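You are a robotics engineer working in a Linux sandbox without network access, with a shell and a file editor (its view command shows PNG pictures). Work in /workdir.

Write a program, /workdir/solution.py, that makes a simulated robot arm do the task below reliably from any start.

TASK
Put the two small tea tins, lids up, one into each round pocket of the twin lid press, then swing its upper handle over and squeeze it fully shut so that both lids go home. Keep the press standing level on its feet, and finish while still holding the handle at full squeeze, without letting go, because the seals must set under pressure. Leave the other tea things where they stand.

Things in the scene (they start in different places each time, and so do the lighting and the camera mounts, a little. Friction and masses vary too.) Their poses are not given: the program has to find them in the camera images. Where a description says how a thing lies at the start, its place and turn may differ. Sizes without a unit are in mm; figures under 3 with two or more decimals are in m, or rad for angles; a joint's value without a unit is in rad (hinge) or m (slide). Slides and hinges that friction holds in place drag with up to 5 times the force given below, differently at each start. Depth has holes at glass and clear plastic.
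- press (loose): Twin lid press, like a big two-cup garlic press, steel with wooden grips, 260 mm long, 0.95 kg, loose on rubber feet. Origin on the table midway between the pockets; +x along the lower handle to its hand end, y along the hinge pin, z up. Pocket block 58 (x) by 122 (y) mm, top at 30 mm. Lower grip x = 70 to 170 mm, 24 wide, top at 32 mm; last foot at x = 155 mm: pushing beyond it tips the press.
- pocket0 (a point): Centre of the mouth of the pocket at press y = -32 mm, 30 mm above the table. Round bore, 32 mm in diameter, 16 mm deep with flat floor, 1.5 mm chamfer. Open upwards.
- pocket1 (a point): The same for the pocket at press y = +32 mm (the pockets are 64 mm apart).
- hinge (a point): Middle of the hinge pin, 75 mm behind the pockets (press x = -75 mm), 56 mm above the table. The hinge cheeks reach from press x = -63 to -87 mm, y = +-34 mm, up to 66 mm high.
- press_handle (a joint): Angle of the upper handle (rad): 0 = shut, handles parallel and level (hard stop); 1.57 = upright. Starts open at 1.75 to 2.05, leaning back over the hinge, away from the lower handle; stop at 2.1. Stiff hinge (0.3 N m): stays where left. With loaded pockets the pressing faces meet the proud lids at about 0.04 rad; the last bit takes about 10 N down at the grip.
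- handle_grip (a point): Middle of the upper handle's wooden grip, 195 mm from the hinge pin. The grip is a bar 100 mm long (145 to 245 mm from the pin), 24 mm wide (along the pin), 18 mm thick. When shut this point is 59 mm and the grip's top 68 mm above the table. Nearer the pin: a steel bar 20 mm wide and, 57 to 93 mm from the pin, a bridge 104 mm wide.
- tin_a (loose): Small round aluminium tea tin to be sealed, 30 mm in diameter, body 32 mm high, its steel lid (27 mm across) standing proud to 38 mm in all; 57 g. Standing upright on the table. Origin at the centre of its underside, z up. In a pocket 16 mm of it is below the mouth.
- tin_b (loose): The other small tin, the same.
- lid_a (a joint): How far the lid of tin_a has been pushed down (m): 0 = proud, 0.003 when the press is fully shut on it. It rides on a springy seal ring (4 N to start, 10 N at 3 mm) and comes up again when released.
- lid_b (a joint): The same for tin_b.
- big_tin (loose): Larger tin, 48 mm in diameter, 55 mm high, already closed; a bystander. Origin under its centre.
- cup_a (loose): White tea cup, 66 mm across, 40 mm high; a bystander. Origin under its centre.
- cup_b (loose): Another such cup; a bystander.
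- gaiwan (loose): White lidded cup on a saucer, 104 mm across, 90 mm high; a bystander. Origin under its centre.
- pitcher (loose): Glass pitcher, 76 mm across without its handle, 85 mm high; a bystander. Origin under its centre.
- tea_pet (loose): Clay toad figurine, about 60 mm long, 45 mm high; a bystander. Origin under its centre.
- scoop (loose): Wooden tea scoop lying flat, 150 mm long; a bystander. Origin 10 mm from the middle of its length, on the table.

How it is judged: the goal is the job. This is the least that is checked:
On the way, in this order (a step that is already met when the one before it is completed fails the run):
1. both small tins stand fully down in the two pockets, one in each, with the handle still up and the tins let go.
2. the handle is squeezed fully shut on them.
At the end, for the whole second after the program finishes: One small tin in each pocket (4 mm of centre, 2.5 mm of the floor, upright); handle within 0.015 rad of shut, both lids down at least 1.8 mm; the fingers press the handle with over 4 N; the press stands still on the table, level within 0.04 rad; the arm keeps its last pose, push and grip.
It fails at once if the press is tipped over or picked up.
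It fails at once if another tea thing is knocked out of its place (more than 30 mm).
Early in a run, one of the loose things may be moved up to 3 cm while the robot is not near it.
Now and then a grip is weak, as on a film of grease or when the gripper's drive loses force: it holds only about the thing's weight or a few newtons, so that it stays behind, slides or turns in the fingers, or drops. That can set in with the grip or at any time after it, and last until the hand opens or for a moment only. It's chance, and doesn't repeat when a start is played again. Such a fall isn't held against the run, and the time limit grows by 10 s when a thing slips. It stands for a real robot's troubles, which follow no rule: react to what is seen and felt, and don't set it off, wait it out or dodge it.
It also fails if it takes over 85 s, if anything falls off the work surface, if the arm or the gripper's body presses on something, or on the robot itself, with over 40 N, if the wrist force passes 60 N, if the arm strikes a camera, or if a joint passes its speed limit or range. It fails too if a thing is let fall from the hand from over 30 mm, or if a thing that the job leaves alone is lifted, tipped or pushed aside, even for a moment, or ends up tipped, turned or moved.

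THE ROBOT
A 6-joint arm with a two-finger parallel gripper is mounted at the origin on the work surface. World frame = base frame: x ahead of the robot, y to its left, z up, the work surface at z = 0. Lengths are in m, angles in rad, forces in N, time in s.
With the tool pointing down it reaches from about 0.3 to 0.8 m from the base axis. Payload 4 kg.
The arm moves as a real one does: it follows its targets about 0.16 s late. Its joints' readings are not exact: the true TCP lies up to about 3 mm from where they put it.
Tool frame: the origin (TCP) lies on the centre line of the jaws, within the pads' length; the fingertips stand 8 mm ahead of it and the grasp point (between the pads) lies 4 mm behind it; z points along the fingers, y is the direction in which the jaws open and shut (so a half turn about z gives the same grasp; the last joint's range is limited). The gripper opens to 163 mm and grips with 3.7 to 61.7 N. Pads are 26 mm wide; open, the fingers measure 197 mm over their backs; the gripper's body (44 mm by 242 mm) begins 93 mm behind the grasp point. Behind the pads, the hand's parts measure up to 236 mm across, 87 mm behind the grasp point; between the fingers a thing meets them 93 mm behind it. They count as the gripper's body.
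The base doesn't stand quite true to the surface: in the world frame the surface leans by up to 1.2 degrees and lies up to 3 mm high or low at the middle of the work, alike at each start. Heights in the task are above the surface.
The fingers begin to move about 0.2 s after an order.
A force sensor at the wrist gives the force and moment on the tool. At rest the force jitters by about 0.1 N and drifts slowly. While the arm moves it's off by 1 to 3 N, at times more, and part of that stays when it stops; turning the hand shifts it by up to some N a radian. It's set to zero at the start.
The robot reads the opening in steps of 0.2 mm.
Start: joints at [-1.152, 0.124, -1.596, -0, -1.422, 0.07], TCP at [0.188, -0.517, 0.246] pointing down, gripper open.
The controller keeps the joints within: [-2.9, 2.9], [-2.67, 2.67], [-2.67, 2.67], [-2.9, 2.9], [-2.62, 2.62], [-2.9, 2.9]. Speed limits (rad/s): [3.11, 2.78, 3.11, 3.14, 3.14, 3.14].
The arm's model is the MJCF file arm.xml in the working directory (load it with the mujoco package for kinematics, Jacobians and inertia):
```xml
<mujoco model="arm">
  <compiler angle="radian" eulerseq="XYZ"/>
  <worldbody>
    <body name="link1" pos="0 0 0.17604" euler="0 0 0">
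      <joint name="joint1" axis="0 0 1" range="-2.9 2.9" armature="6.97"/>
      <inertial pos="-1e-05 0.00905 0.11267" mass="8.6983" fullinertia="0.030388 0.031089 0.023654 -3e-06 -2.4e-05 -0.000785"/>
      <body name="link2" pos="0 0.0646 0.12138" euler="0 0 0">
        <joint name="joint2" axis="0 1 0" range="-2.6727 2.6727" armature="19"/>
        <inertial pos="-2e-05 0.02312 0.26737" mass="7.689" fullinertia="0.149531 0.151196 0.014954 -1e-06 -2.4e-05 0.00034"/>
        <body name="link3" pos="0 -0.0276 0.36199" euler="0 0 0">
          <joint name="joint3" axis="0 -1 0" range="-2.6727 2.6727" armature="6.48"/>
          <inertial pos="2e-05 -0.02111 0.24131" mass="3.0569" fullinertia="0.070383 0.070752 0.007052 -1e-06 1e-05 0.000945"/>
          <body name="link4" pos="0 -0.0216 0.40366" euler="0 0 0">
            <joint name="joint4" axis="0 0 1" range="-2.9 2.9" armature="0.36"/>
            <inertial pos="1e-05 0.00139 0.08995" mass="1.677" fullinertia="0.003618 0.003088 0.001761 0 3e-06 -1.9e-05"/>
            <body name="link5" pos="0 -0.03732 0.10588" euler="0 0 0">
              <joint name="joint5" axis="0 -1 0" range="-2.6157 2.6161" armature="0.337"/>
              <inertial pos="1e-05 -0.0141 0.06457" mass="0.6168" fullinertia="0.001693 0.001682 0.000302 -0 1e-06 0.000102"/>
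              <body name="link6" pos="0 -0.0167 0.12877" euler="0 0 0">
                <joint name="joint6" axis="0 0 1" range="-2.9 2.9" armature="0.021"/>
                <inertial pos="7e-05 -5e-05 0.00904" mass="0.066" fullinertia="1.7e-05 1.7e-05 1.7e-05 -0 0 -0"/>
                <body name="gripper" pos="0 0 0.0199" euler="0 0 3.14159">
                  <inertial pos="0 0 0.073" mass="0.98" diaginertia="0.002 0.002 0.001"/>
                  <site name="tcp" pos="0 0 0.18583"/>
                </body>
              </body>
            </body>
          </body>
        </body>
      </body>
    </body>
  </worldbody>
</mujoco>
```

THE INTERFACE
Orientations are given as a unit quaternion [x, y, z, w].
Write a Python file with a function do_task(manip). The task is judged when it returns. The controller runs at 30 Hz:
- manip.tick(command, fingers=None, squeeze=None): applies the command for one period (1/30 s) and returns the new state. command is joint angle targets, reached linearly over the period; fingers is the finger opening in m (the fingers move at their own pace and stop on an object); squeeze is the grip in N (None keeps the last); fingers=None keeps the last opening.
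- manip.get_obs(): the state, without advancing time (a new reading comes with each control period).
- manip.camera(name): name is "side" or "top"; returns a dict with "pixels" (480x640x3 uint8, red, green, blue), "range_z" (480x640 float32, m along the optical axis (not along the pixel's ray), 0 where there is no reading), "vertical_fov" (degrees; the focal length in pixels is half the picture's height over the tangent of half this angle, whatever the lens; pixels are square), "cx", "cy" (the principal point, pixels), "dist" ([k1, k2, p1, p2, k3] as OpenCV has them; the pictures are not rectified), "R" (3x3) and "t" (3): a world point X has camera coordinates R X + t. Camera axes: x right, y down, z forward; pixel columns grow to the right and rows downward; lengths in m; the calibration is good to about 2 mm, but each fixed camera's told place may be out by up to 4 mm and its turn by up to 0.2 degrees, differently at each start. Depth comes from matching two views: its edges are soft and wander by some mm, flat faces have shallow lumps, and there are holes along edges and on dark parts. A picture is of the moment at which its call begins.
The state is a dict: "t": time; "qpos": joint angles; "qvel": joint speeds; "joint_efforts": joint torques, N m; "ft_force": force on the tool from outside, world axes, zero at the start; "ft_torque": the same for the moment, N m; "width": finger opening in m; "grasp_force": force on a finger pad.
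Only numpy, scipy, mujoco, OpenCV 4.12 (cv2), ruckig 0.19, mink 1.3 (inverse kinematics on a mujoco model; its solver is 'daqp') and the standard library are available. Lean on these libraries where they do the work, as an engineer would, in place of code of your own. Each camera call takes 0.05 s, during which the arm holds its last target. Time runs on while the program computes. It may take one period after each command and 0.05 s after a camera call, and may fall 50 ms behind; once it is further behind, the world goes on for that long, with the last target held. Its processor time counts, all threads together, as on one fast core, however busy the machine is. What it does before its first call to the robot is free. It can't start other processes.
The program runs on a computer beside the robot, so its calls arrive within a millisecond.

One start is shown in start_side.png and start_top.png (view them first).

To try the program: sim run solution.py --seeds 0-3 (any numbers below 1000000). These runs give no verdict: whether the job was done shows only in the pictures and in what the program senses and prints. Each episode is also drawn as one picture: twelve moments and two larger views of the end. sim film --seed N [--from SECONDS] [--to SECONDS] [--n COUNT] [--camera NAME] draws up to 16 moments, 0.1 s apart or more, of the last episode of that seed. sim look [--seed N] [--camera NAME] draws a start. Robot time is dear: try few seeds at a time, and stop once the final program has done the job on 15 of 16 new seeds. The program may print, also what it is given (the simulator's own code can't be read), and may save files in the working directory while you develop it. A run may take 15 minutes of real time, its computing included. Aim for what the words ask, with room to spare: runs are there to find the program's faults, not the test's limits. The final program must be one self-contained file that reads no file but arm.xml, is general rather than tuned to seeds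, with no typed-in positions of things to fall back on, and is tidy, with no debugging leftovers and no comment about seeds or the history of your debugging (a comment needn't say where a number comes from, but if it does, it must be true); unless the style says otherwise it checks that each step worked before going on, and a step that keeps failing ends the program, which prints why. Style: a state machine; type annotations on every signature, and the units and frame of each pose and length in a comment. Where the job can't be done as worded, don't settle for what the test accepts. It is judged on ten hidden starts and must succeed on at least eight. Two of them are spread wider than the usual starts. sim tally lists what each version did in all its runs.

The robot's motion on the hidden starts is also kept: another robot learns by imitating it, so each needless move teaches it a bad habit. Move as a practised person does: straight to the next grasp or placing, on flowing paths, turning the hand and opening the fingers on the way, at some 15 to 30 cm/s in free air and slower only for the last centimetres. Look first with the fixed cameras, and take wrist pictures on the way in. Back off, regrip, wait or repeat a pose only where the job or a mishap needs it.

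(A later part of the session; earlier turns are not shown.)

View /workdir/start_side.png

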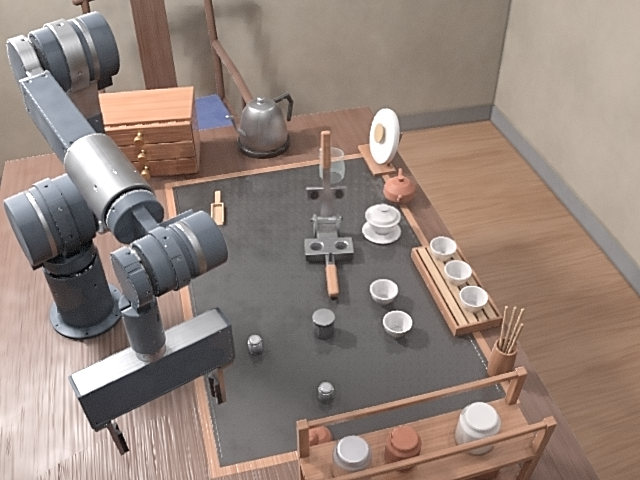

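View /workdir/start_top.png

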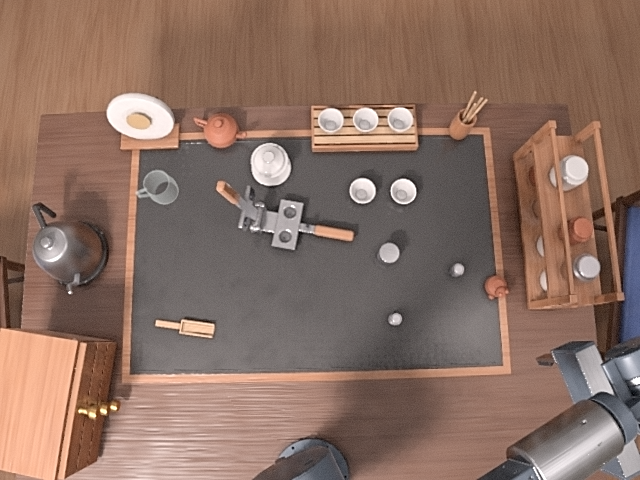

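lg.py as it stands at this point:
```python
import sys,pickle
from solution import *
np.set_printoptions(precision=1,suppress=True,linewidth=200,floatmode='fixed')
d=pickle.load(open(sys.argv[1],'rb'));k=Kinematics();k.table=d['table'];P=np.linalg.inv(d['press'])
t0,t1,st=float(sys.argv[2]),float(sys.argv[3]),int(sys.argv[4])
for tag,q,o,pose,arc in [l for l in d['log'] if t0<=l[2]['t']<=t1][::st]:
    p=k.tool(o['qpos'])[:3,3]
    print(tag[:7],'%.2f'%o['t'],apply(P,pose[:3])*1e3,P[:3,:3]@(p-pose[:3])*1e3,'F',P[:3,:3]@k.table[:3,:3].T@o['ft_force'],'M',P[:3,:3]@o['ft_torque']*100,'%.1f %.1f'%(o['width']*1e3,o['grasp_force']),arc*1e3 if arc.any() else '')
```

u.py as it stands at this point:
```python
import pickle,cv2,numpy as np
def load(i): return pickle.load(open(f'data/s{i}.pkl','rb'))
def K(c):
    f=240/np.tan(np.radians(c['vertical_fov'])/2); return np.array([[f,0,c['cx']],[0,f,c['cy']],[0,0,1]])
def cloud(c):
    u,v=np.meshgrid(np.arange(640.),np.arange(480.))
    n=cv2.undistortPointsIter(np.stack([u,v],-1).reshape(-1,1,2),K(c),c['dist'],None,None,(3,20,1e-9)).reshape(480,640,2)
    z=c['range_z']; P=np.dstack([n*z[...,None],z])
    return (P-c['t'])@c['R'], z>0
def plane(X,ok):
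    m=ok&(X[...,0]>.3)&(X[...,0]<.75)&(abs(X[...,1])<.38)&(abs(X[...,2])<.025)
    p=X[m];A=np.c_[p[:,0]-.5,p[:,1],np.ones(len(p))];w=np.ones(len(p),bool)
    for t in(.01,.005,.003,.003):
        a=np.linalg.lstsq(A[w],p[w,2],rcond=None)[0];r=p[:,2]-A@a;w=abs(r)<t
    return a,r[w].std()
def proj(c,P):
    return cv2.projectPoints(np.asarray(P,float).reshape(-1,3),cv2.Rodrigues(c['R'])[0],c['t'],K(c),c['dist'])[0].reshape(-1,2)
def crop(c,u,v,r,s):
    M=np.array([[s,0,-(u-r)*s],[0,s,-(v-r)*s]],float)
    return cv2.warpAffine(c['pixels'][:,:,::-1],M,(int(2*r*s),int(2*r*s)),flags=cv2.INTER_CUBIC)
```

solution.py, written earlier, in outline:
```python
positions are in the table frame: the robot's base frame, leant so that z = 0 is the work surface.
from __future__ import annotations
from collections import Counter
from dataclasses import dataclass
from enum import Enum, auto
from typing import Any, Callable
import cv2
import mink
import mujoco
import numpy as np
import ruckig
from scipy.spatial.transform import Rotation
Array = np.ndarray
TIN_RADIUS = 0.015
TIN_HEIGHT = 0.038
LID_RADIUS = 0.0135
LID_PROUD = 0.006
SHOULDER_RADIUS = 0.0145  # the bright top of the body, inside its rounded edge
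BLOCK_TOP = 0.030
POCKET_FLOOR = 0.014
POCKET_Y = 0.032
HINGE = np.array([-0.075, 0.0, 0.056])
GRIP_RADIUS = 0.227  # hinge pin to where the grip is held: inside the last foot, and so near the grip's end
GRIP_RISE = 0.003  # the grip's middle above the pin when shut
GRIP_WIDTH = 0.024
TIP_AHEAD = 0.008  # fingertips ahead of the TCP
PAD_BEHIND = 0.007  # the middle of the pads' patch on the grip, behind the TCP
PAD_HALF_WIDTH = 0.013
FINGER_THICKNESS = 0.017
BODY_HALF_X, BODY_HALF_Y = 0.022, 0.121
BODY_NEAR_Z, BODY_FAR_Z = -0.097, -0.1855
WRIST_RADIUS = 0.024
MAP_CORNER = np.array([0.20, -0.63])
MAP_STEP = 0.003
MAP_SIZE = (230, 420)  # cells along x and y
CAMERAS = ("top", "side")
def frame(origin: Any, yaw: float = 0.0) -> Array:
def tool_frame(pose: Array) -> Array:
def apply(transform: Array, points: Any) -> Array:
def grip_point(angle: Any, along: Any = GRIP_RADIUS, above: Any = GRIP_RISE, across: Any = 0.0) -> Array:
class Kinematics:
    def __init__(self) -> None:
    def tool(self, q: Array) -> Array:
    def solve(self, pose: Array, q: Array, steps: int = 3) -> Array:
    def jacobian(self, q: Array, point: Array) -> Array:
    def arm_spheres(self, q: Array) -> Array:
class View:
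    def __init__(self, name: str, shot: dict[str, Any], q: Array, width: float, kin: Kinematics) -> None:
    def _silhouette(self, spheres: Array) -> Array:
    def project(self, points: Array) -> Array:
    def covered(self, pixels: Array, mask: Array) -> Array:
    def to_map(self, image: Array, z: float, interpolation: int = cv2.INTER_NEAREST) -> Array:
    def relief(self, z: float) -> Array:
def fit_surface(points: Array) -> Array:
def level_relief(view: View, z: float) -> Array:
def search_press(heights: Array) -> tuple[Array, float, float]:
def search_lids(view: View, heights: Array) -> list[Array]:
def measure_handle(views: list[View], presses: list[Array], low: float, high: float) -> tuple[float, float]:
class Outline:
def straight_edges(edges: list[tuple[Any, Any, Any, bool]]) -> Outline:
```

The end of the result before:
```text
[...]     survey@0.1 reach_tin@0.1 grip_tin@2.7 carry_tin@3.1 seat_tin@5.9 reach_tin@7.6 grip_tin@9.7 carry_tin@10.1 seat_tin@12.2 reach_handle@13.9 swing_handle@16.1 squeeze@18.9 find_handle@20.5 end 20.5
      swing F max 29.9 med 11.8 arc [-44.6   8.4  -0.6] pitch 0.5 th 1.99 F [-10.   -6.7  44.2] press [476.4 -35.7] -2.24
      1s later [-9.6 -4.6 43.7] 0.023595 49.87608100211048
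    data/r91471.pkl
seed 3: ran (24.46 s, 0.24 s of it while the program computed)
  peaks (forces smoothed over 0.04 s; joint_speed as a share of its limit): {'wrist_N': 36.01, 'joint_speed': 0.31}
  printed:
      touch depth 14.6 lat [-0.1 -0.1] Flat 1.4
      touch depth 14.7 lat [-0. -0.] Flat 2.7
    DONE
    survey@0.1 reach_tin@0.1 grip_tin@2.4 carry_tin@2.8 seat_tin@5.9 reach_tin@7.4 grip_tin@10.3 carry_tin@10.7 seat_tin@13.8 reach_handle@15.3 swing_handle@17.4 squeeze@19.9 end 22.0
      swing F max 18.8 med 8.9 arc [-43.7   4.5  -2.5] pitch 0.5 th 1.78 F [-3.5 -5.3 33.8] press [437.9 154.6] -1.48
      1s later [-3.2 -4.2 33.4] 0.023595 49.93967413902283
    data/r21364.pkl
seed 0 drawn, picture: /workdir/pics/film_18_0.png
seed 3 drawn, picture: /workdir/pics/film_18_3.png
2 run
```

```bash
cd /workdir; python lg.py data/r91471.pkl 16 20.7 3 | cut -c6-; python lg.py data/r21364.pkl 17.3 22.3 4| cut -c6-; cat > cr2.py <<'E'
import sys
from u import *
from solution import *
R=[]
for f in sys.argv[1:]:
    d=pickle.load(open(f,'rb'));k=Kinematics();k.table=d['table'];ims=[]
    sh=[x for x in d['shots'] if x[0] in('reach_handle','after')][-4:]
    for tag,c,o,s in sh:
        p=apply(k.table@d['press'],[.04 if tag=='after' else 0,0,.04]);ims.append(crop(s,*proj(s,p)[0],*((60,4) if tag=='after' else (30,8))))
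        if tag=='after' and c=='top':
            v=View(c,s,o['qpos'],o['width'],k);cal=Calibration();cal.errors=d['errors'];g=cal.shown_at(v,np.r_[d['places']['press'],.03]);r=fit_outline(v,BLOCK_OUTLINE,frame(g,d['yaw']),.012,.06);print(f,r and ((r.point-g)*1e3,r.turn,r.match))
    R.append(np.hstack((ims+[ims[0]*0]*4)[:4]))
cv2.imwrite('pics/z.png',np.vstack(R))
E
python cr2.py data/r91471.pkl data/r21364.pkl
```

View /workdir/pics/z.png

```text
_h 16.01 [-171.1   -0.3  255.3] [0.7 0.2 0.7] F [0.1 1.5 0.2] M [6.1 1.1 0.7] 39.1 0.0 
_h 16.11 [-171.1   -0.3  255.3] [0.4 0.2 0.7] F [0.9 2.2 0.9] M [ 29.0 -16.0  19.4] 23.8 49.9 
_h 16.21 [-170.9   -0.2  255.4] [-0.1  0.2  0.5] F [0.5 2.0 2.2] M [ 23.7 -15.0  16.4] 23.8 49.9 [1993.4   -0.0    0.0]
_h 16.31 [-167.7   -0.2  256.9] [-3.3  0.1 -0.9] F [0.7 2.6 2.8] M [ 37.6 -18.0  16.6] 23.8 49.9 [1977.5   -0.1    0.1]
_h 16.41 [-157.7   -0.0  261.0] [-13.5  -0.7  -5.1] F [-1.0  4.3  2.5] M [ 99.8 -40.6   3.1] 23.8 49.9 [1928.4   -0.3    0.3]
_h 16.51 [-142.4    0.1  266.6] [-24.5  -0.9  -8.7] F [-5.0  3.5  9.8] M [67.3  5.7 18.0] 23.8 50.0 [1854.4   -0.1    0.4]
_h 16.61 [-125.5    0.3  271.5] [-28.5  -1.1  -8.2] F [-2.0  4.7  3.4] M [ 97.1 -10.0   8.4] 23.8 50.0 [1775.1    0.1    0.5]
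_h 16.71 [-108.3    0.4  274.6] [-28.9  -1.7  -5.8] F [-2.3  3.3 -3.5] M [101.9  29.2  24.9] 23.8 50.1 [1695.8   -0.0    0.7]
_h 16.81 [-90.8   0.6 276.2] [-29.0  -2.3  -3.0] F [-3.4  3.1 -4.3] M [69.8 58.2 28.0] 23.8 50.1 [1616.5   -0.4    0.8]
_h 16.91 [-73.2   0.7 276.3] [-28.9  -2.6  -0.5] F [-2.8  2.6 -5.2] M [27.6 25.9  8.1] 23.8 50.0 [1537.2   -0.7    1.0]
_h 17.01 [-55.6   0.8 275.0] [-29.0  -2.5   1.9] F [-3.1  1.5  0.1] M [ 0.3 85.5  3.5] 23.8 50.0 [1457.9   -1.1    1.0]
_h 17.11 [-38.1   0.8 272.5] [-29.8  -2.2   5.0] F [-5.5 -1.0  5.4] M [-40.7 166.0  25.4] 23.8 50.0 [1378.6   -1.2    1.1]
_h 17.21 [-20.8   0.8 268.6] [-30.0  -1.3   7.9] F [-3.7 -2.1 10.1] M [-99.8 196.8  37.7] 23.8 50.0 [1299.3   -1.2    1.0]
_h 17.31 [ -3.6   0.7 263.5] [-30.0  -0.2  10.7] F [-1.4 -4.0 15.6] M [-132.7  204.2   44.8] 23.8 50.0 [1220.0   -1.0    0.9]
_h 17.41 [ 13.2   0.5 257.3] [-29.5   0.4  13.1] F [ 0.5 -3.9 19.1] M [-144.2  202.0   51.6] 23.8 50.0 [1140.8   -0.7    0.8]
_h 17.51 [ 29.5   0.4 249.8] [-28.8   1.0  15.4] F [ 2.4 -4.3 21.9] M [-150.9  189.6   55.7] 23.8 50.0 [1061.5   -0.2    0.6]
_h 17.61 [ 45.3   0.2 241.2] [-27.9   1.4  17.5] F [ 4.9 -4.5 25.2] M [-156.3  167.5   61.1] 23.8 50.0 [982.2   0.5   0.4]
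_h 17.71 [ 60.6   0.1 231.4] [-26.7   1.7  19.4] F [ 9.5 -5.3 26.9] M [-159.3  129.8   64.0] 23.8 50.0 [902.9   1.3   0.3]
_h 17.81 [ 75.1  -0.1 220.5] [-25.2   2.0  20.9] F [11.8 -4.2 27.2] M [-159.6   85.1   66.9] 23.8 49.9 [823.6   2.3   0.1]
_h 17.91 [ 88.8  -0.3 208.4] [-23.5   1.7  22.5] F [ 9.2 -4.2 20.4] M [-143.6   49.5   62.6] 23.8 49.9 [744.3   3.2  -0.1]
_h 18.01 [101.4  -0.4 195.1] [-21.8   0.4  24.4] F [ 8.7 -4.3 16.2] M [-118.8   28.2   60.6] 23.8 50.0 [665.0   3.9  -0.3]
_h 18.11 [112.8  -0.6 180.8] [-19.8   0.5  25.9] F [11.3 -3.9 16.6] M [-121.5  -11.5   64.0] 23.8 50.0 [585.7   4.6  -0.4]
_h 18.21 [123.2  -0.7 165.6] [-17.7   0.7  27.1] F [13.3 -3.6 14.9] M [-117.1  -46.7   66.5] 23.8 50.0 [506.4   5.4  -0.6]
_h 18.31 [132.4  -0.8 149.5] [-16.0   0.6  28.0] F [ 9.9 -2.8 12.1] M [-98.2 -42.2  68.2] 23.6 50.0 [427.1   6.0  -0.7]
_h 18.41 [140.1  -0.9 132.7] [-13.9   0.5  28.8] F [ 9.0 -3.2 10.4] M [-88.5 -42.8  68.7] 23.6 50.0 [347.8   6.6  -0.8]
_h 18.51 [146.4  -1.0 115.3] [-11.8   0.6  29.6] F [ 9.2 -2.5  8.6] M [-76.3 -57.2  67.3] 23.6 50.0 [268.5   7.1  -1.0]
_h 18.61 [151.3  -1.1  97.4] [-9.4  0.9 30.3] F [ 8.7 -2.5  7.5] M [-65.2 -70.9  64.0] 23.6 50.0 [189.4   7.5  -1.1]
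_h 18.71 [154.4  -1.2  81.1] [-6.9  1.1 28.8] F [ 8.9 -0.7  7.0] M [-48.3 -81.1  57.5] 23.6 50.0 [119.0   8.0  -1.2]
_h 18.81 [155.9  -1.2  71.4] [-4.3  1.1 21.4] F [6.7 0.8 5.5] M [ -8.5 -72.3  38.6] 23.6 50.0 [77.1  8.4 -1.2]
_h 18.91 [156.5  -1.1  67.9] [-2.7  0.7 11.6] F [4.7 3.3 3.8] M [ 28.5 -32.5  12.3] 23.6 50.0 [62.0  8.7 -1.1]
ze 19.01 [156.7  -1.0  66.6] [-2.0  0.4  5.7] F [2.8 3.5 3.2] M [32.5  7.0  6.8] 23.6 50.0 [56.7  8.8 -1.0]
ze 19.11 [156.9  -0.9  64.8] [-1.8  0.4  4.9] F [-0.0  2.0  3.8] M [ 7.1 52.4 21.0] 23.6 50.0 [48.9  8.8 -1.0]
ze 19.21 [157.0  -0.9  63.0] [-1.6  0.4  4.8] F [-3.5  1.4  4.0] M [ -1.1 114.2  26.7] 23.6 50.0 [41.1  8.8 -0.9]
ze 19.31 [157.0  -0.9  61.1] [-1.4  0.4  4.3] F [-6.0  2.2  3.4] M [ 18.2 159.0  25.8] 23.6 50.0 [33.3  8.7 -0.9]
ze 19.41 [156.9  -0.8  59.3] [-1.0  0.3  3.9] F [-4.9  2.6  3.2] M [ 24.1 135.2  24.2] 23.6 50.0 [25.4  8.6 -0.8]
ze 19.51 [156.9  -0.8  57.4] [-0.8  0.3  3.8] F [-4.9  2.5  3.7] M [ 14.2 128.8  20.8] 23.6 50.0 [17.5  8.5 -0.8]
ze 19.61 [156.9  -0.7  55.5] [-0.5  0.2  3.5] F [-5.2  2.7  3.2] M [ 19.5 130.4  15.9] 23.6 50.0 [ 9.6  8.4 -0.7]
ze 19.71 [156.8  -0.7  53.7] [-0.3  0.2  3.3] F [-4.0  2.7  3.9] M [ 28.3 122.2  25.0] 23.6 50.0 [ 1.7  8.3 -0.7]
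ze 19.81 [156.8  -0.6  51.9] [-0.1  0.1  3.1] F [-3.2  2.0  6.2] M [  8.1 130.3  24.7] 23.6 49.9 [-5.7  8.3 -0.6]
ze 19.91 [156.7  -0.6  50.3] [0.1 0.1 2.9] F [-1.1  1.8  6.7] M [ 5.5 95.8 29.8] 23.6 50.0 [-12.7   8.2  -0.6]
ze 20.01 [156.7  -0.5  48.7] [0.2 0.1 2.8] F [-1.8  1.1  7.3] M [  2.1 115.4  38.2] 23.6 50.0 [-19.4   8.2  -0.6]
ze 20.11 [156.6  -0.5  47.2] [0.3 0.1 2.7] F [-0.0  1.2  8.1] M [-7.8 87.2 38.1] 23.6 50.0 [-25.9   8.2  -0.5]
ze 20.21 [156.6  -0.5  45.7] [0.4 0.1 2.6] F [0.5 0.4 8.7] M [-14.8  89.5  37.3] 23.6 50.0 [-32.1   8.2  -0.5]
ze 20.31 [156.6  -0.5  44.3] [0.5 0.1 2.5] F [1.2 0.1 9.7] M [-20.5  85.7  39.7] 23.6 50.0 [-38.1   8.2  -0.5]
ze 20.41 [156.6  -0.5  43.0] [0.5 0.1 2.5] F [ 3.0 -0.6 14.3] M [-30.5 104.1  44.7] 23.6 50.0 [-43.8   8.2  -0.5]
ze 20.51 [156.7  -0.5  42.7] [0.4 0.1 2.3] F [11.2 -3.2 41.4] M [-85.0 221.8  66.5] 23.6 49.9 [-44.8   8.3  -0.5]
 20.61 [157.1  -0.4  45.0] [ 0.0  0.0 -0.0] F [10.7 -4.7 44.5] M [-112.2  257.6   81.4] 23.6 49.9 [-44.6   8.4  -0.6]
_h 17.30 [-125.5    0.3  270.7] [0.6 0.2 0.2] F [ 0.3  0.2 -0.2] M [1.2 0.5 0.2] 39.1 0.0 
_h 17.43 [-125.5    0.3  270.7] [ 0.4 -0.0  0.2] F [ 1.4 -0.1  1.2] M [ -0.4 -24.9   1.1] 23.8 50.0 
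_h 17.57 [-123.6    0.3  271.0] [-1.6  0.0 -0.2] F [ 2.0 -0.0  1.8] M [ -0.7 -38.7   0.0] 23.8 50.0 [1773.5   -0.1   -0.0]
_h 17.70 [-111.2    0.3  273.2] [-14.1  -0.5  -2.3] F [-2.0  1.8 -2.3] M [ 57.7 -21.8   0.7] 23.8 50.0 [1716.1   -0.3    0.0]
_h 17.83 [-89.2   0.3 275.8] [-27.0  -0.4  -3.0] F [-3.3 -0.9  4.6] M [ 17.6 -44.6   0.9] 23.8 50.0 [1615.7   -0.3    0.0]
_h 17.97 [-65.9   0.3 275.9] [-29.6  -0.6  -0.2] F [-1.6  1.7 -2.8] M [ 64.2 -16.2   8.3] 23.8 50.0 [1510.0   -0.4    0.0]
_h 18.10 [-42.7   0.3 273.3] [-29.7  -0.9   3.5] F [-4.8 -0.4 -3.2] M [59.3 81.2 21.9] 23.8 50.0 [1404.3   -0.8    0.1]
_h 18.23 [-19.8   0.3 268.3] [-29.6   0.1   7.1] F [-4.7 -2.7  6.9] M [-102.7  167.0   37.5] 23.8 50.0 [1298.5   -1.1    0.1]
_h 18.37 [  2.6   0.2 261.1] [-29.3   0.7  10.6] F [-5.0 -4.6  8.9] M [-100.2  196.7   45.2] 23.8 50.0 [1192.8   -1.1   -0.1]
_h 18.50 [ 24.1  -0.0 251.2] [-27.9   0.9  14.2] F [-5.3 -2.0  3.8] M [-85.7 155.7  44.0] 23.8 50.0 [1087.1   -1.4   -0.3]
_h 18.63 [ 44.6  -0.2 239.1] [-26.3   1.1  17.1] F [-2.3 -4.8  9.6] M [-115.8  155.8   63.8] 23.8 50.0 [981.4  -1.6  -0.4]
_h 18.77 [ 64.0  -0.5 225.2] [-24.4   1.6  19.6] F [ 0.2 -5.4 11.7] M [-121.2  133.5   70.4] 23.8 50.0 [875.6  -1.5  -0.7]
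_h 18.90 [ 81.9  -0.7 209.5] [-23.3   1.0  22.4] F [ 3.1 -4.3 14.4] M [-101.5  115.9   67.3] 23.8 50.0 [769.9  -1.2  -1.0]
_h 19.03 [ 98.4  -1.0 192.1] [-22.2   1.7  25.1] F [ 6.3 -5.5 16.1] M [-121.2   68.4   79.4] 23.8 50.0 [664.2  -0.5  -1.2]
_h 19.17 [113.0  -1.3 173.0] [-19.8   1.8  26.8] F [ 7.7 -5.1 13.8] M [-119.0   35.5   80.7] 23.8 50.0 [558.4   0.2  -1.5]
_h 19.30 [125.6  -1.6 152.5] [-17.2   2.0  28.1] F [ 7.9 -4.8 12.2] M [-116.3   12.5   83.1] 23.8 50.0 [452.7   1.0  -1.8]
_h 19.43 [135.9  -1.8 130.7] [-14.4   2.1  29.4] F [ 8.1 -6.0 10.9] M [-113.9   -6.3   86.2] 23.8 50.0 [347.0   1.7  -2.1]
_h 19.57 [143.8  -2.1 107.8] [-11.5   2.2  30.4] F [ 7.4 -4.9  9.8] M [-107.2  -19.9   84.8] 23.8 50.0 [241.3   2.3  -2.4]
_h 19.70 [149.1  -2.3  85.0] [-8.1  2.3 30.1] F [ 4.6 -2.1  7.1] M [-61.7  17.0  59.2] 23.8 50.0 [139.5   2.8  -2.6]
_h 19.83 [151.1  -2.4  70.7] [-4.0  2.2 21.5] F [5.0 1.7 5.7] M [ 8.6 22.8 20.1] 23.8 50.0 [76.8  3.1 -2.6]
ze 19.97 [151.6  -2.3  67.3] [-1.8  2.1  9.0] F [3.9 2.5 5.3] M [55.8 10.1 -3.4] 23.6 50.0 [61.9  3.3 -2.5]
ze 20.10 [151.9  -2.2  65.1] [-1.2  2.0  5.4] F [1.2 4.1 4.6] M [ 65.9  61.6 -10.1] 23.6 50.0 [52.0  3.4 -2.5]
ze 20.23 [152.1  -2.1  62.8] [-1.1  1.8  5.3] F [0.4 2.7 5.6] M [46.5 71.0 -5.8] 23.6 50.0 [42.1  3.5 -2.4]
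ze 20.37 [152.2  -2.0  60.5] [-1.0  1.7  5.3] F [-0.0  2.1  5.3] M [38.8 86.1 -4.1] 23.6 50.0 [32.3  3.5 -2.3]
ze 20.50 [152.3  -2.0  58.3] [-0.9  1.7  5.2] F [0.7 2.0 5.5] M [34.7 74.1 -2.7] 23.6 50.0 [22.6  3.5 -2.2]
ze 20.63 [152.4  -1.9  56.1] [-0.8  1.6  5.2] F [1.4 1.9 5.1] M [27.3 57.8  0.6] 23.6 50.0 [12.9  3.6 -2.2]
ze 20.77 [152.5  -1.9  53.8] [-0.7  1.6  5.2] F [2.8 0.8 5.0] M [19.0 32.8  6.6] 23.6 50.0 [ 3.2  3.6 -2.2]
ze 20.90 [152.6  -1.8  51.7] [-0.6  1.6  5.2] F [2.3 0.6 8.1] M [ 7.7 68.4 11.5] 23.6 50.0 [-6.0  3.7 -2.1]
ze 21.03 [152.7  -1.8  49.8] [-0.6  1.6  5.1] F [2.9 0.1 8.8] M [ 1.5 61.0 17.5] 23.6 50.0 [-14.3   3.7  -2.1]
ze 21.17 [152.8  -1.8  47.9] [-0.6  1.6  5.0] F [3.3 0.0 9.2] M [-1.2 58.9 19.6] 23.6 50.0 [-22.4   3.8  -2.1]
ze 21.30 [152.8  -1.8  46.1] [-0.5  1.6  5.0] F [ 3.2 -0.4  9.7] M [-1.3 68.9 25.8] 23.6 50.0 [-30.2   3.9  -2.1]
ze 21.43 [152.9  -1.8  44.4] [-0.5  1.6  5.0] F [ 3.4 -0.5 10.4] M [-4.1 65.9 28.3] 23.6 50.0 [-37.6   4.0  -2.1]
ze 21.57 [152.9  -1.9  42.8] [-0.5  1.7  5.0] F [ 3.5 -1.0 12.1] M [-17.8  83.2  23.8] 23.6 50.0 [-44.5   4.1  -2.1]
ze 21.70 [153.0  -1.9  42.4] [-0.7  1.8  4.8] F [ 8.3 -3.1 35.4] M [-57.2 230.9  42.5] 23.6 49.9 [-46.1   4.2  -2.2]
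ze 21.83 [153.2  -2.0  42.6] [-0.8  1.9  4.6] F [ 6.6 -3.9 34.9] M [-72.2 256.5  49.8] 23.6 49.9 [-45.1   4.4  -2.3]
ze 21.97 [153.3  -2.1  42.9] [-0.9  2.0  4.3] F [ 5.2 -4.0 34.1] M [-74.9 270.1  51.9] 23.6 49.9 [-44.2   4.5  -2.4]
 22.10 [153.4  -2.1  42.9] [-1.0  2.0  4.3] F [ 4.2 -4.1 33.5] M [-76.8 282.6  52.9] 23.6 49.9 [-43.7   4.5  -2.5]
 22.23 [153.4  -2.1  42.9] [-1.0  2.0  4.3] F [ 4.0 -4.1 33.4] M [-77.0 285.0  53.5] 23.6 49.9 [-43.7   4.5  -2.5]
data/r91471.pkl (array([-5.28946744, -5.37367445,  0.        ]), 0.0017001241387067188, 0.9886724948883057)
data/r21364.pkl (array([ 0.1902825 , -2.91173332,  0.        ]), -0.0026087720774329074, 0.8920385837554932)
```

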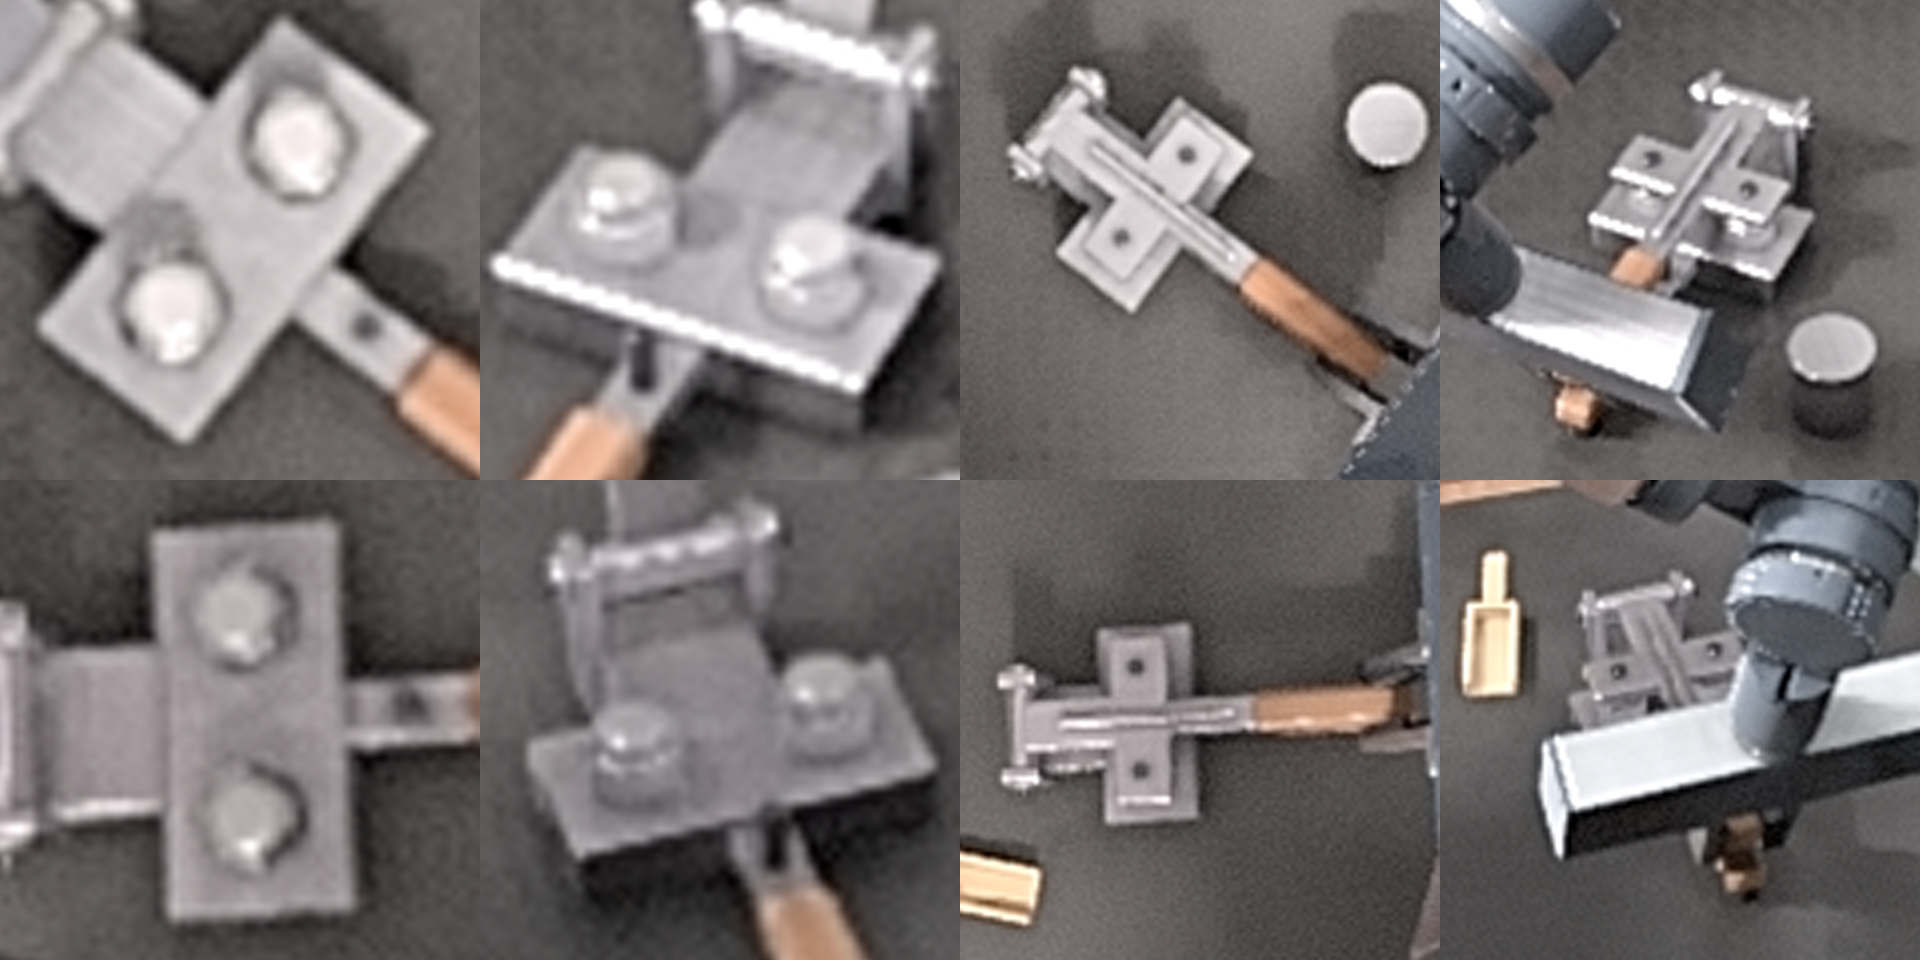

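```bash
cd /workdir; cat > sw.py <<'E'
import sys,pickle
from solution import *
np.set_printoptions(precision=1,suppress=True,linewidth=200,floatmode='fixed')
d=pickle.load(open(sys.argv[1],'rb'));k=Kinematics();k.table=d['table'];P=np.linalg.inv(d['press']);st=int(sys.argv[2])
for tag,q,o,pose,arc in [l for l in d['log'] if l[0] in('swing_handle','squeeze')][::st]+d['log'][-1:]:
    T=P@k.tool(o['qpos']+d['errors'][12:18]);g=apply(T,[0,0,-PAD_BEHIND])-HINGE;r=np.hypot(g[0],g[2]);f=P[:3,:3]@k.table[:3,:3].T@o['ft_force'];m=P[:3,:3]@k.table[:3,:3].T@o['ft_torque']
    m=m-np.cross(T[:3,2]*(.186-PAD_BEHIND),f)
    print('%.2f th %.3f cmd %.3f r %.1f cmd %.1f y %.1f pitch %.2f | along %.1f across %.1f against %.1f'%(o['t'],np.arctan2(g[2],g[0])-GRIP_RISE/r,arc[0],(r-GRIP_RADIUS)*1e3,arc[1]*1e3,g[1]*1e3,-np.arcsin(T[0,2]),f@g/r,f[1],(f[2]*g[0]-f[0]*g[2])/r),'F',f[[0,2]],'M',m*100,'qv',o['qvel'],'w %.1f %.0f tip %.1f'%(o['width']*1e3,o['grasp_force'],apply(T,[[.013,0,.008],[-.013,0,.008]])[:,2].min()*1e3))
E
python sw.py data/r91471.pkl 3 | head -30;python sw.py data/r21364.pkl 3 | head -16
```

```text
16.18 th 1.992 cmd 1.994 r 0.5 cmd 0.0 y 0.2 pitch 0.00 | along 1.7 across 2.0 against -1.4 F [0.5 2.1] M [-10.6  -4.4  17.6] qv [ 0.0  0.0  0.0  0.0 -0.0  0.0] w 23.8 50 tip 247.3
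16.27 th 1.993 cmd 1.986 r 0.5 cmd -0.1 y 0.2 pitch 0.00 | along 2.7 across 1.9 against -1.5 F [0.2 3.1] M [-10.5  -6.4  15.0] qv [-0.0 -0.0 -0.0 -0.0 -0.0  0.0] w 23.8 50 tip 247.3
16.38 th 1.994 cmd 1.949 r 0.6 cmd -0.2 y -0.4 pitch 0.00 | along -1.2 across 3.9 against -1.6 F [ 2.0 -0.4] M [ 20.4 -27.5  13.3] qv [-0.0 -0.1 -0.1  0.1  0.1 -0.1] w 23.8 50 tip 247.2
16.48 th 1.984 cmd 1.880 r 0.5 cmd -0.2 y -0.5 pitch 0.03 | along 10.4 across 3.6 against 0.4 F [-4.7  9.3] M [  3.6 -76.0  23.2] qv [-0.2 -0.4 -0.4  0.3  0.3 -0.3] w 23.8 50 tip 247.7
16.57 th 1.933 cmd 1.802 r 0.5 cmd 0.0 y -0.5 pitch 0.08 | along 6.6 across 3.9 against 0.0 F [-2.4  6.1] M [ 16.2 -62.5  13.6] qv [-0.4 -0.7 -0.6  0.4  0.4 -0.5] w 23.8 50 tip 251.6
16.68 th 1.856 cmd 1.722 r 0.5 cmd 0.0 y -0.7 pitch 0.15 | along -1.0 across 3.6 against 2.2 F [-1.8 -1.6] M [ 39.3 -22.6  25.2] qv [-0.5 -0.8 -0.7  0.6  0.4 -0.6] w 23.8 50 tip 256.6
16.77 th 1.775 cmd 1.643 r 0.5 cmd -0.2 y -1.4 pitch 0.22 | along -3.9 across 2.5 against 3.4 F [-2.5 -4.6] M [40.7 30.7 45.4] qv [-0.6 -0.7 -0.7  0.6  0.3 -0.7] w 23.8 50 tip 260.7
16.88 th 1.694 cmd 1.564 r 0.5 cmd -0.6 y -1.5 pitch 0.29 | along -4.1 across 2.7 against 3.2 F [-2.6 -4.5] M [-10.2   8.1  26.4] qv [-0.6 -0.6 -0.6  0.6  0.2 -0.7] w 23.8 50 tip 263.3
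16.98 th 1.614 cmd 1.484 r 0.0 cmd -1.0 y -1.5 pitch 0.35 | along -4.6 across 1.5 against 2.9 F [-2.6 -4.8] M [-9.0 14.3 10.5] qv [-0.6 -0.5 -0.5  0.6  0.1 -0.7] w 23.8 50 tip 264.1
17.07 th 1.539 cmd 1.405 r 0.4 cmd -1.2 y -1.2 pitch 0.40 | along 3.1 across 0.8 against 5.2 F [-5.1  3.2] M [-41.1  52.7  30.1] qv [-0.6 -0.4 -0.4  0.5  0.1 -0.7] w 23.8 50 tip 264.4
17.18 th 1.462 cmd 1.326 r 0.8 cmd -1.3 y -0.7 pitch 0.44 | along 7.8 across -1.8 against 5.2 F [-4.4  8.3] M [-38.7  44.7  18.7] qv [-0.6 -0.3 -0.4  0.4 -0.0 -0.7] w 23.8 50 tip 263.6
17.27 th 1.387 cmd 1.246 r 1.2 cmd -1.1 y 0.6 pitch 0.48 | along 13.6 across -2.7 against 5.1 F [-2.7 14.3] M [-84.0  39.7  24.5] qv [-0.5 -0.2 -0.3  0.3 -0.1 -0.6] w 23.8 50 tip 261.6
17.38 th 1.309 cmd 1.167 r 1.6 cmd -0.8 y 1.1 pitch 0.50 | along 16.9 across -3.6 against 4.5 F [-0.2 17.5] M [-82.6  50.3  22.7] qv [-0.5 -0.2 -0.2  0.2 -0.1 -0.5] w 23.8 50 tip 258.2
17.48 th 1.230 cmd 1.088 r 1.9 cmd -0.3 y 1.5 pitch 0.50 | along 20.1 across -3.7 against 5.9 F [ 0.9 21.0] M [-90.7  26.6  27.9] qv [-0.4 -0.1 -0.2  0.1 -0.1 -0.4] w 23.8 50 tip 253.4
17.57 th 1.153 cmd 1.009 r 2.3 cmd 0.3 y 1.8 pitch 0.50 | along 23.7 across -5.0 against 5.6 F [ 4.2 24.0] M [-76.7  34.6  20.7] qv [-0.4 -0.1 -0.2  0.1 -0.1 -0.4] w 23.8 50 tip 247.3
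17.68 th 1.073 cmd 0.929 r 2.6 cmd 1.0 y 2.0 pitch 0.50 | along 27.0 across -5.6 against 5.8 F [ 7.5 26.6] M [-71.8  30.3  19.8] qv [-0.4 -0.1 -0.2  0.0 -0.0 -0.4] w 23.8 50 tip 239.8
17.77 th 0.993 cmd 0.850 r 3.1 cmd 1.9 y 2.0 pitch 0.50 | along 28.3 across -4.9 against 5.4 F [10.6 26.8] M [-84.4  34.2  27.7] qv [-0.4 -0.0 -0.2  0.0 -0.0 -0.4] w 23.8 50 tip 231.0
17.88 th 0.912 cmd 0.771 r 3.6 cmd 2.9 y 1.9 pitch 0.50 | along 25.6 across -4.1 against 5.7 F [10.9 23.9] M [-90.3  20.1  33.3] qv [-0.4 -0.0 -0.2  0.0  0.0 -0.4] w 23.8 50 tip 220.8
17.98 th 0.833 cmd 0.691 r 4.4 cmd 3.7 y 0.5 pitch 0.50 | along 18.5 across -4.4 against 5.5 F [ 8.1 17.5] M [-49.8  13.2  21.8] qv [-0.3  0.0 -0.2  0.0  0.0 -0.4] w 23.8 50 tip 209.8
18.07 th 0.753 cmd 0.612 r 4.9 cmd 4.3 y 0.0 pitch 0.50 | along 18.9 across -4.0 against 5.5 F [ 9.8 17.0] M [-58.5   8.6  30.6] qv [-0.3  0.1 -0.2  0.0  0.1 -0.4] w 23.8 50 tip 197.4
18.18 th 0.673 cmd 0.533 r 5.5 cmd 5.1 y 0.1 pitch 0.50 | along 20.2 across -3.5 against 4.0 F [13.1 15.8] M [-65.8  30.4  36.3] qv [-0.3  0.1 -0.2  0.0  0.1 -0.4] w 23.8 50 tip 183.8
18.27 th 0.592 cmd 0.454 r 5.7 cmd 5.8 y 0.0 pitch 0.50 | along 15.6 across -2.9 against 4.6 F [10.2 12.6] M [-56.0  11.9  43.6] qv [-0.3  0.2 -0.2  0.0  0.2 -0.4] w 23.6 50 tip 169.0
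18.38 th 0.512 cmd 0.374 r 5.8 cmd 6.4 y -0.2 pitch 0.50 | along 13.0 across -2.7 against 5.6 F [ 8.4 11.4] M [-48.9  -9.2  46.5] qv [-0.2  0.2 -0.2  0.0  0.2 -0.4] w 23.6 50 tip 153.2
18.48 th 0.432 cmd 0.295 r 6.0 cmd 6.9 y -0.4 pitch 0.50 | along 10.8 across -2.6 against 3.7 F [8.2 8.0] M [-40.9  16.4  47.9] qv [-0.2  0.2 -0.2  0.0  0.2 -0.4] w 23.6 50 tip 136.8
18.57 th 0.351 cmd 0.216 r 6.4 cmd 7.4 y -0.2 pitch 0.50 | along 11.8 across -2.6 against 4.5 F [9.4 8.4] M [-27.5   8.4  42.8] qv [-0.2  0.3 -0.1  0.1  0.3 -0.4] w 23.6 50 tip 119.8
18.68 th 0.272 cmd 0.140 r 6.7 cmd 7.8 y -0.1 pitch 0.50 | along 10.7 across -0.8 against 4.3 F [9.1 7.1] M [-41.7   4.0  53.4] qv [-0.1  0.3 -0.1  0.1  0.3 -0.3] w 23.6 50 tip 102.2
18.77 th 0.194 cmd 0.087 r 7.0 cmd 8.3 y -0.0 pitch 0.50 | along 10.1 across 0.7 against 4.7 F [8.9 6.7] M [-35.1   1.5  52.8] qv [-0.1  0.3 -0.1  0.1  0.3 -0.3] w 23.6 50 tip 84.6
18.88 th 0.128 cmd 0.065 r 7.1 cmd 8.6 y -0.2 pitch 0.50 | along 5.6 across 2.2 against 3.2 F [5.0 4.0] M [-14.3   6.8  38.3] qv [-0.1  0.2 -0.1  0.1  0.2 -0.2] w 23.6 50 tip 69.6
18.98 th 0.089 cmd 0.059 r 7.2 cmd 8.7 y -0.6 pitch 0.50 | along 4.0 across 3.5 against 3.0 F [3.7 3.4] M [-16.5  28.0  32.2] qv [-0.0  0.1 -0.0  0.0  0.1 -0.1] w 23.6 50 tip 60.4
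19.07 th 0.073 cmd 0.052 r 7.3 cmd 8.8 y -0.5 pitch 0.50 | along 0.7 across 2.4 against 3.5 F [0.4 3.5] M [-23.2  29.0  36.9] qv [-0.0  0.0 -0.0  0.0  0.0 -0.1] w 23.6 50 tip 56.6
17.47 th 1.781 cmd 1.782 r 0.1 cmd 0.0 y 0.0 pitch -0.00 | along 0.6 across -0.1 against -2.2 F [2.0 1.1] M [ 0.6 -1.8 -0.1] qv [ 0.0  0.0  0.0 -0.0  0.0  0.0] w 23.8 50 tip 262.5
17.57 th 1.781 cmd 1.774 r 0.1 cmd -0.1 y 0.0 pitch -0.00 | along 1.4 across -0.0 against -2.3 F [2.0 1.8] M [-0.6 -3.2 -0.6] qv [ 0.0 -0.0  0.0  0.0 -0.0 -0.0] w 23.8 50 tip 262.5
17.67 th 1.782 cmd 1.736 r 0.2 cmd -0.2 y -0.4 pitch 0.00 | along -3.4 across 1.4 against -2.6 F [ 3.3 -2.7] M [ 34.1 -32.0   6.8] qv [-0.1 -0.0 -0.0  0.1  0.0 -0.2] w 23.8 50 tip 262.4
17.77 th 1.769 cmd 1.668 r 0.2 cmd -0.4 y -0.3 pitch 0.03 | along 8.7 across -0.4 against 1.8 F [-3.6  8.1] M [  7.8 -87.6  11.8] qv [-0.3 -0.2 -0.2  0.4  0.1 -0.4] w 23.8 50 tip 262.7
17.87 th 1.718 cmd 1.589 r 0.2 cmd -0.3 y -0.4 pitch 0.08 | along 3.6 across -0.9 against 2.7 F [-3.2  3.2] M [  46.6 -105.6   -1.9] qv [-0.6 -0.4 -0.3  0.6  0.2 -0.7] w 23.8 50 tip 264.2
17.97 th 1.644 cmd 1.510 r 0.2 cmd -0.4 y -0.5 pitch 0.15 | along -2.6 across 1.7 against 1.9 F [-1.6 -2.8] M [ 33.3 -37.8  12.6] qv [-0.8 -0.4 -0.3  0.7  0.1 -0.8] w 23.8 50 tip 265.6
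18.07 th 1.565 cmd 1.431 r 0.3 cmd -0.7 y -0.8 pitch 0.22 | along -3.2 across 0.6 against 3.9 F [-3.8 -3.2] M [49.0 -1.0 27.5] qv [-0.8 -0.3 -0.3  0.7  0.0 -0.9] w 23.8 50 tip 265.8
18.17 th 1.487 cmd 1.351 r 0.3 cmd -1.0 y -0.5 pitch 0.29 | along -3.4 across 0.7 against 2.7 F [-3.0 -3.1] M [11.0 38.4 15.9] qv [-0.8 -0.2 -0.2  0.7 -0.0 -0.9] w 23.8 50 tip 264.7
18.27 th 1.411 cmd 1.272 r 0.5 cmd -1.1 y 0.2 pitch 0.35 | along 4.0 across -3.1 against 7.7 F [-7.1  5.1] M [-51.2  51.7  15.4] qv [-0.8 -0.1 -0.2  0.6 -0.1 -0.8] w 23.8 50 tip 262.5
18.37 th 1.332 cmd 1.193 r 0.5 cmd -1.1 y 0.6 pitch 0.40 | along 7.6 across -4.6 against 6.8 F [-5.0  8.9] M [-23.4  51.8  16.5] qv [-0.7  0.0 -0.1  0.5 -0.1 -0.8] w 23.8 50 tip 258.9
18.47 th 1.252 cmd 1.114 r 0.8 cmd -1.3 y 0.8 pitch 0.44 | along -0.5 across -3.1 against 6.7 F [-6.5  1.6] M [-31.2  35.0  18.6] qv [-0.6  0.1 -0.1  0.4 -0.1 -0.7] w 23.8 50 tip 254.2
18.57 th 1.173 cmd 1.034 r 0.7 cmd -1.6 y 0.5 pitch 0.47 | along 4.7 across -3.6 against 6.3 F [-4.1  6.7] M [-46.4  38.6  30.5] qv [-0.5  0.1 -0.1  0.2 -0.1 -0.6] w 23.8 50 tip 247.8
18.67 th 1.093 cmd 0.955 r 0.6 cmd -1.6 y 0.8 pitch 0.49 | along 8.5 across -5.6 against 6.5 F [-2.0 10.5] M [-32.3  28.7  22.8] qv [-0.4  0.1 -0.1  0.1 -0.0 -0.5] w 23.8 50 tip 240.1
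18.77 th 1.014 cmd 0.876 r 0.5 cmd -1.5 y 0.9 pitch 0.50 | along 10.1 across -5.4 against 5.9 F [ 0.2 11.7] M [-36.4  34.2  26.9] qv [-0.4  0.1 -0.1  0.0 -0.0 -0.4] w 23.8 50 tip 231.3
18.87 th 0.938 cmd 0.796 r 0.5 cmd -1.3 y -0.0 pitch 0.50 | along 12.3 across -5.2 against 6.4 F [ 2.0 13.7] M [-13.9  36.3  20.2] qv [-0.3  0.2 -0.1 -0.0  0.0 -0.4] w 23.8 50 tip 221.7
18.97 th 0.862 cmd 0.717 r 0.4 cmd -0.9 y 0.2 pitch 0.50 | along 15.7 across -5.1 against 6.8 F [ 4.8 16.4] M [-35.4  22.8  33.3] qv [-0.3  0.2 -0.1 -0.0  0.1 -0.4] w 23.8 50 tip 211.3
Exception ignored on flushing sys.stdout:
BrokenPipeError: [Errno 32] Broken pipe
```

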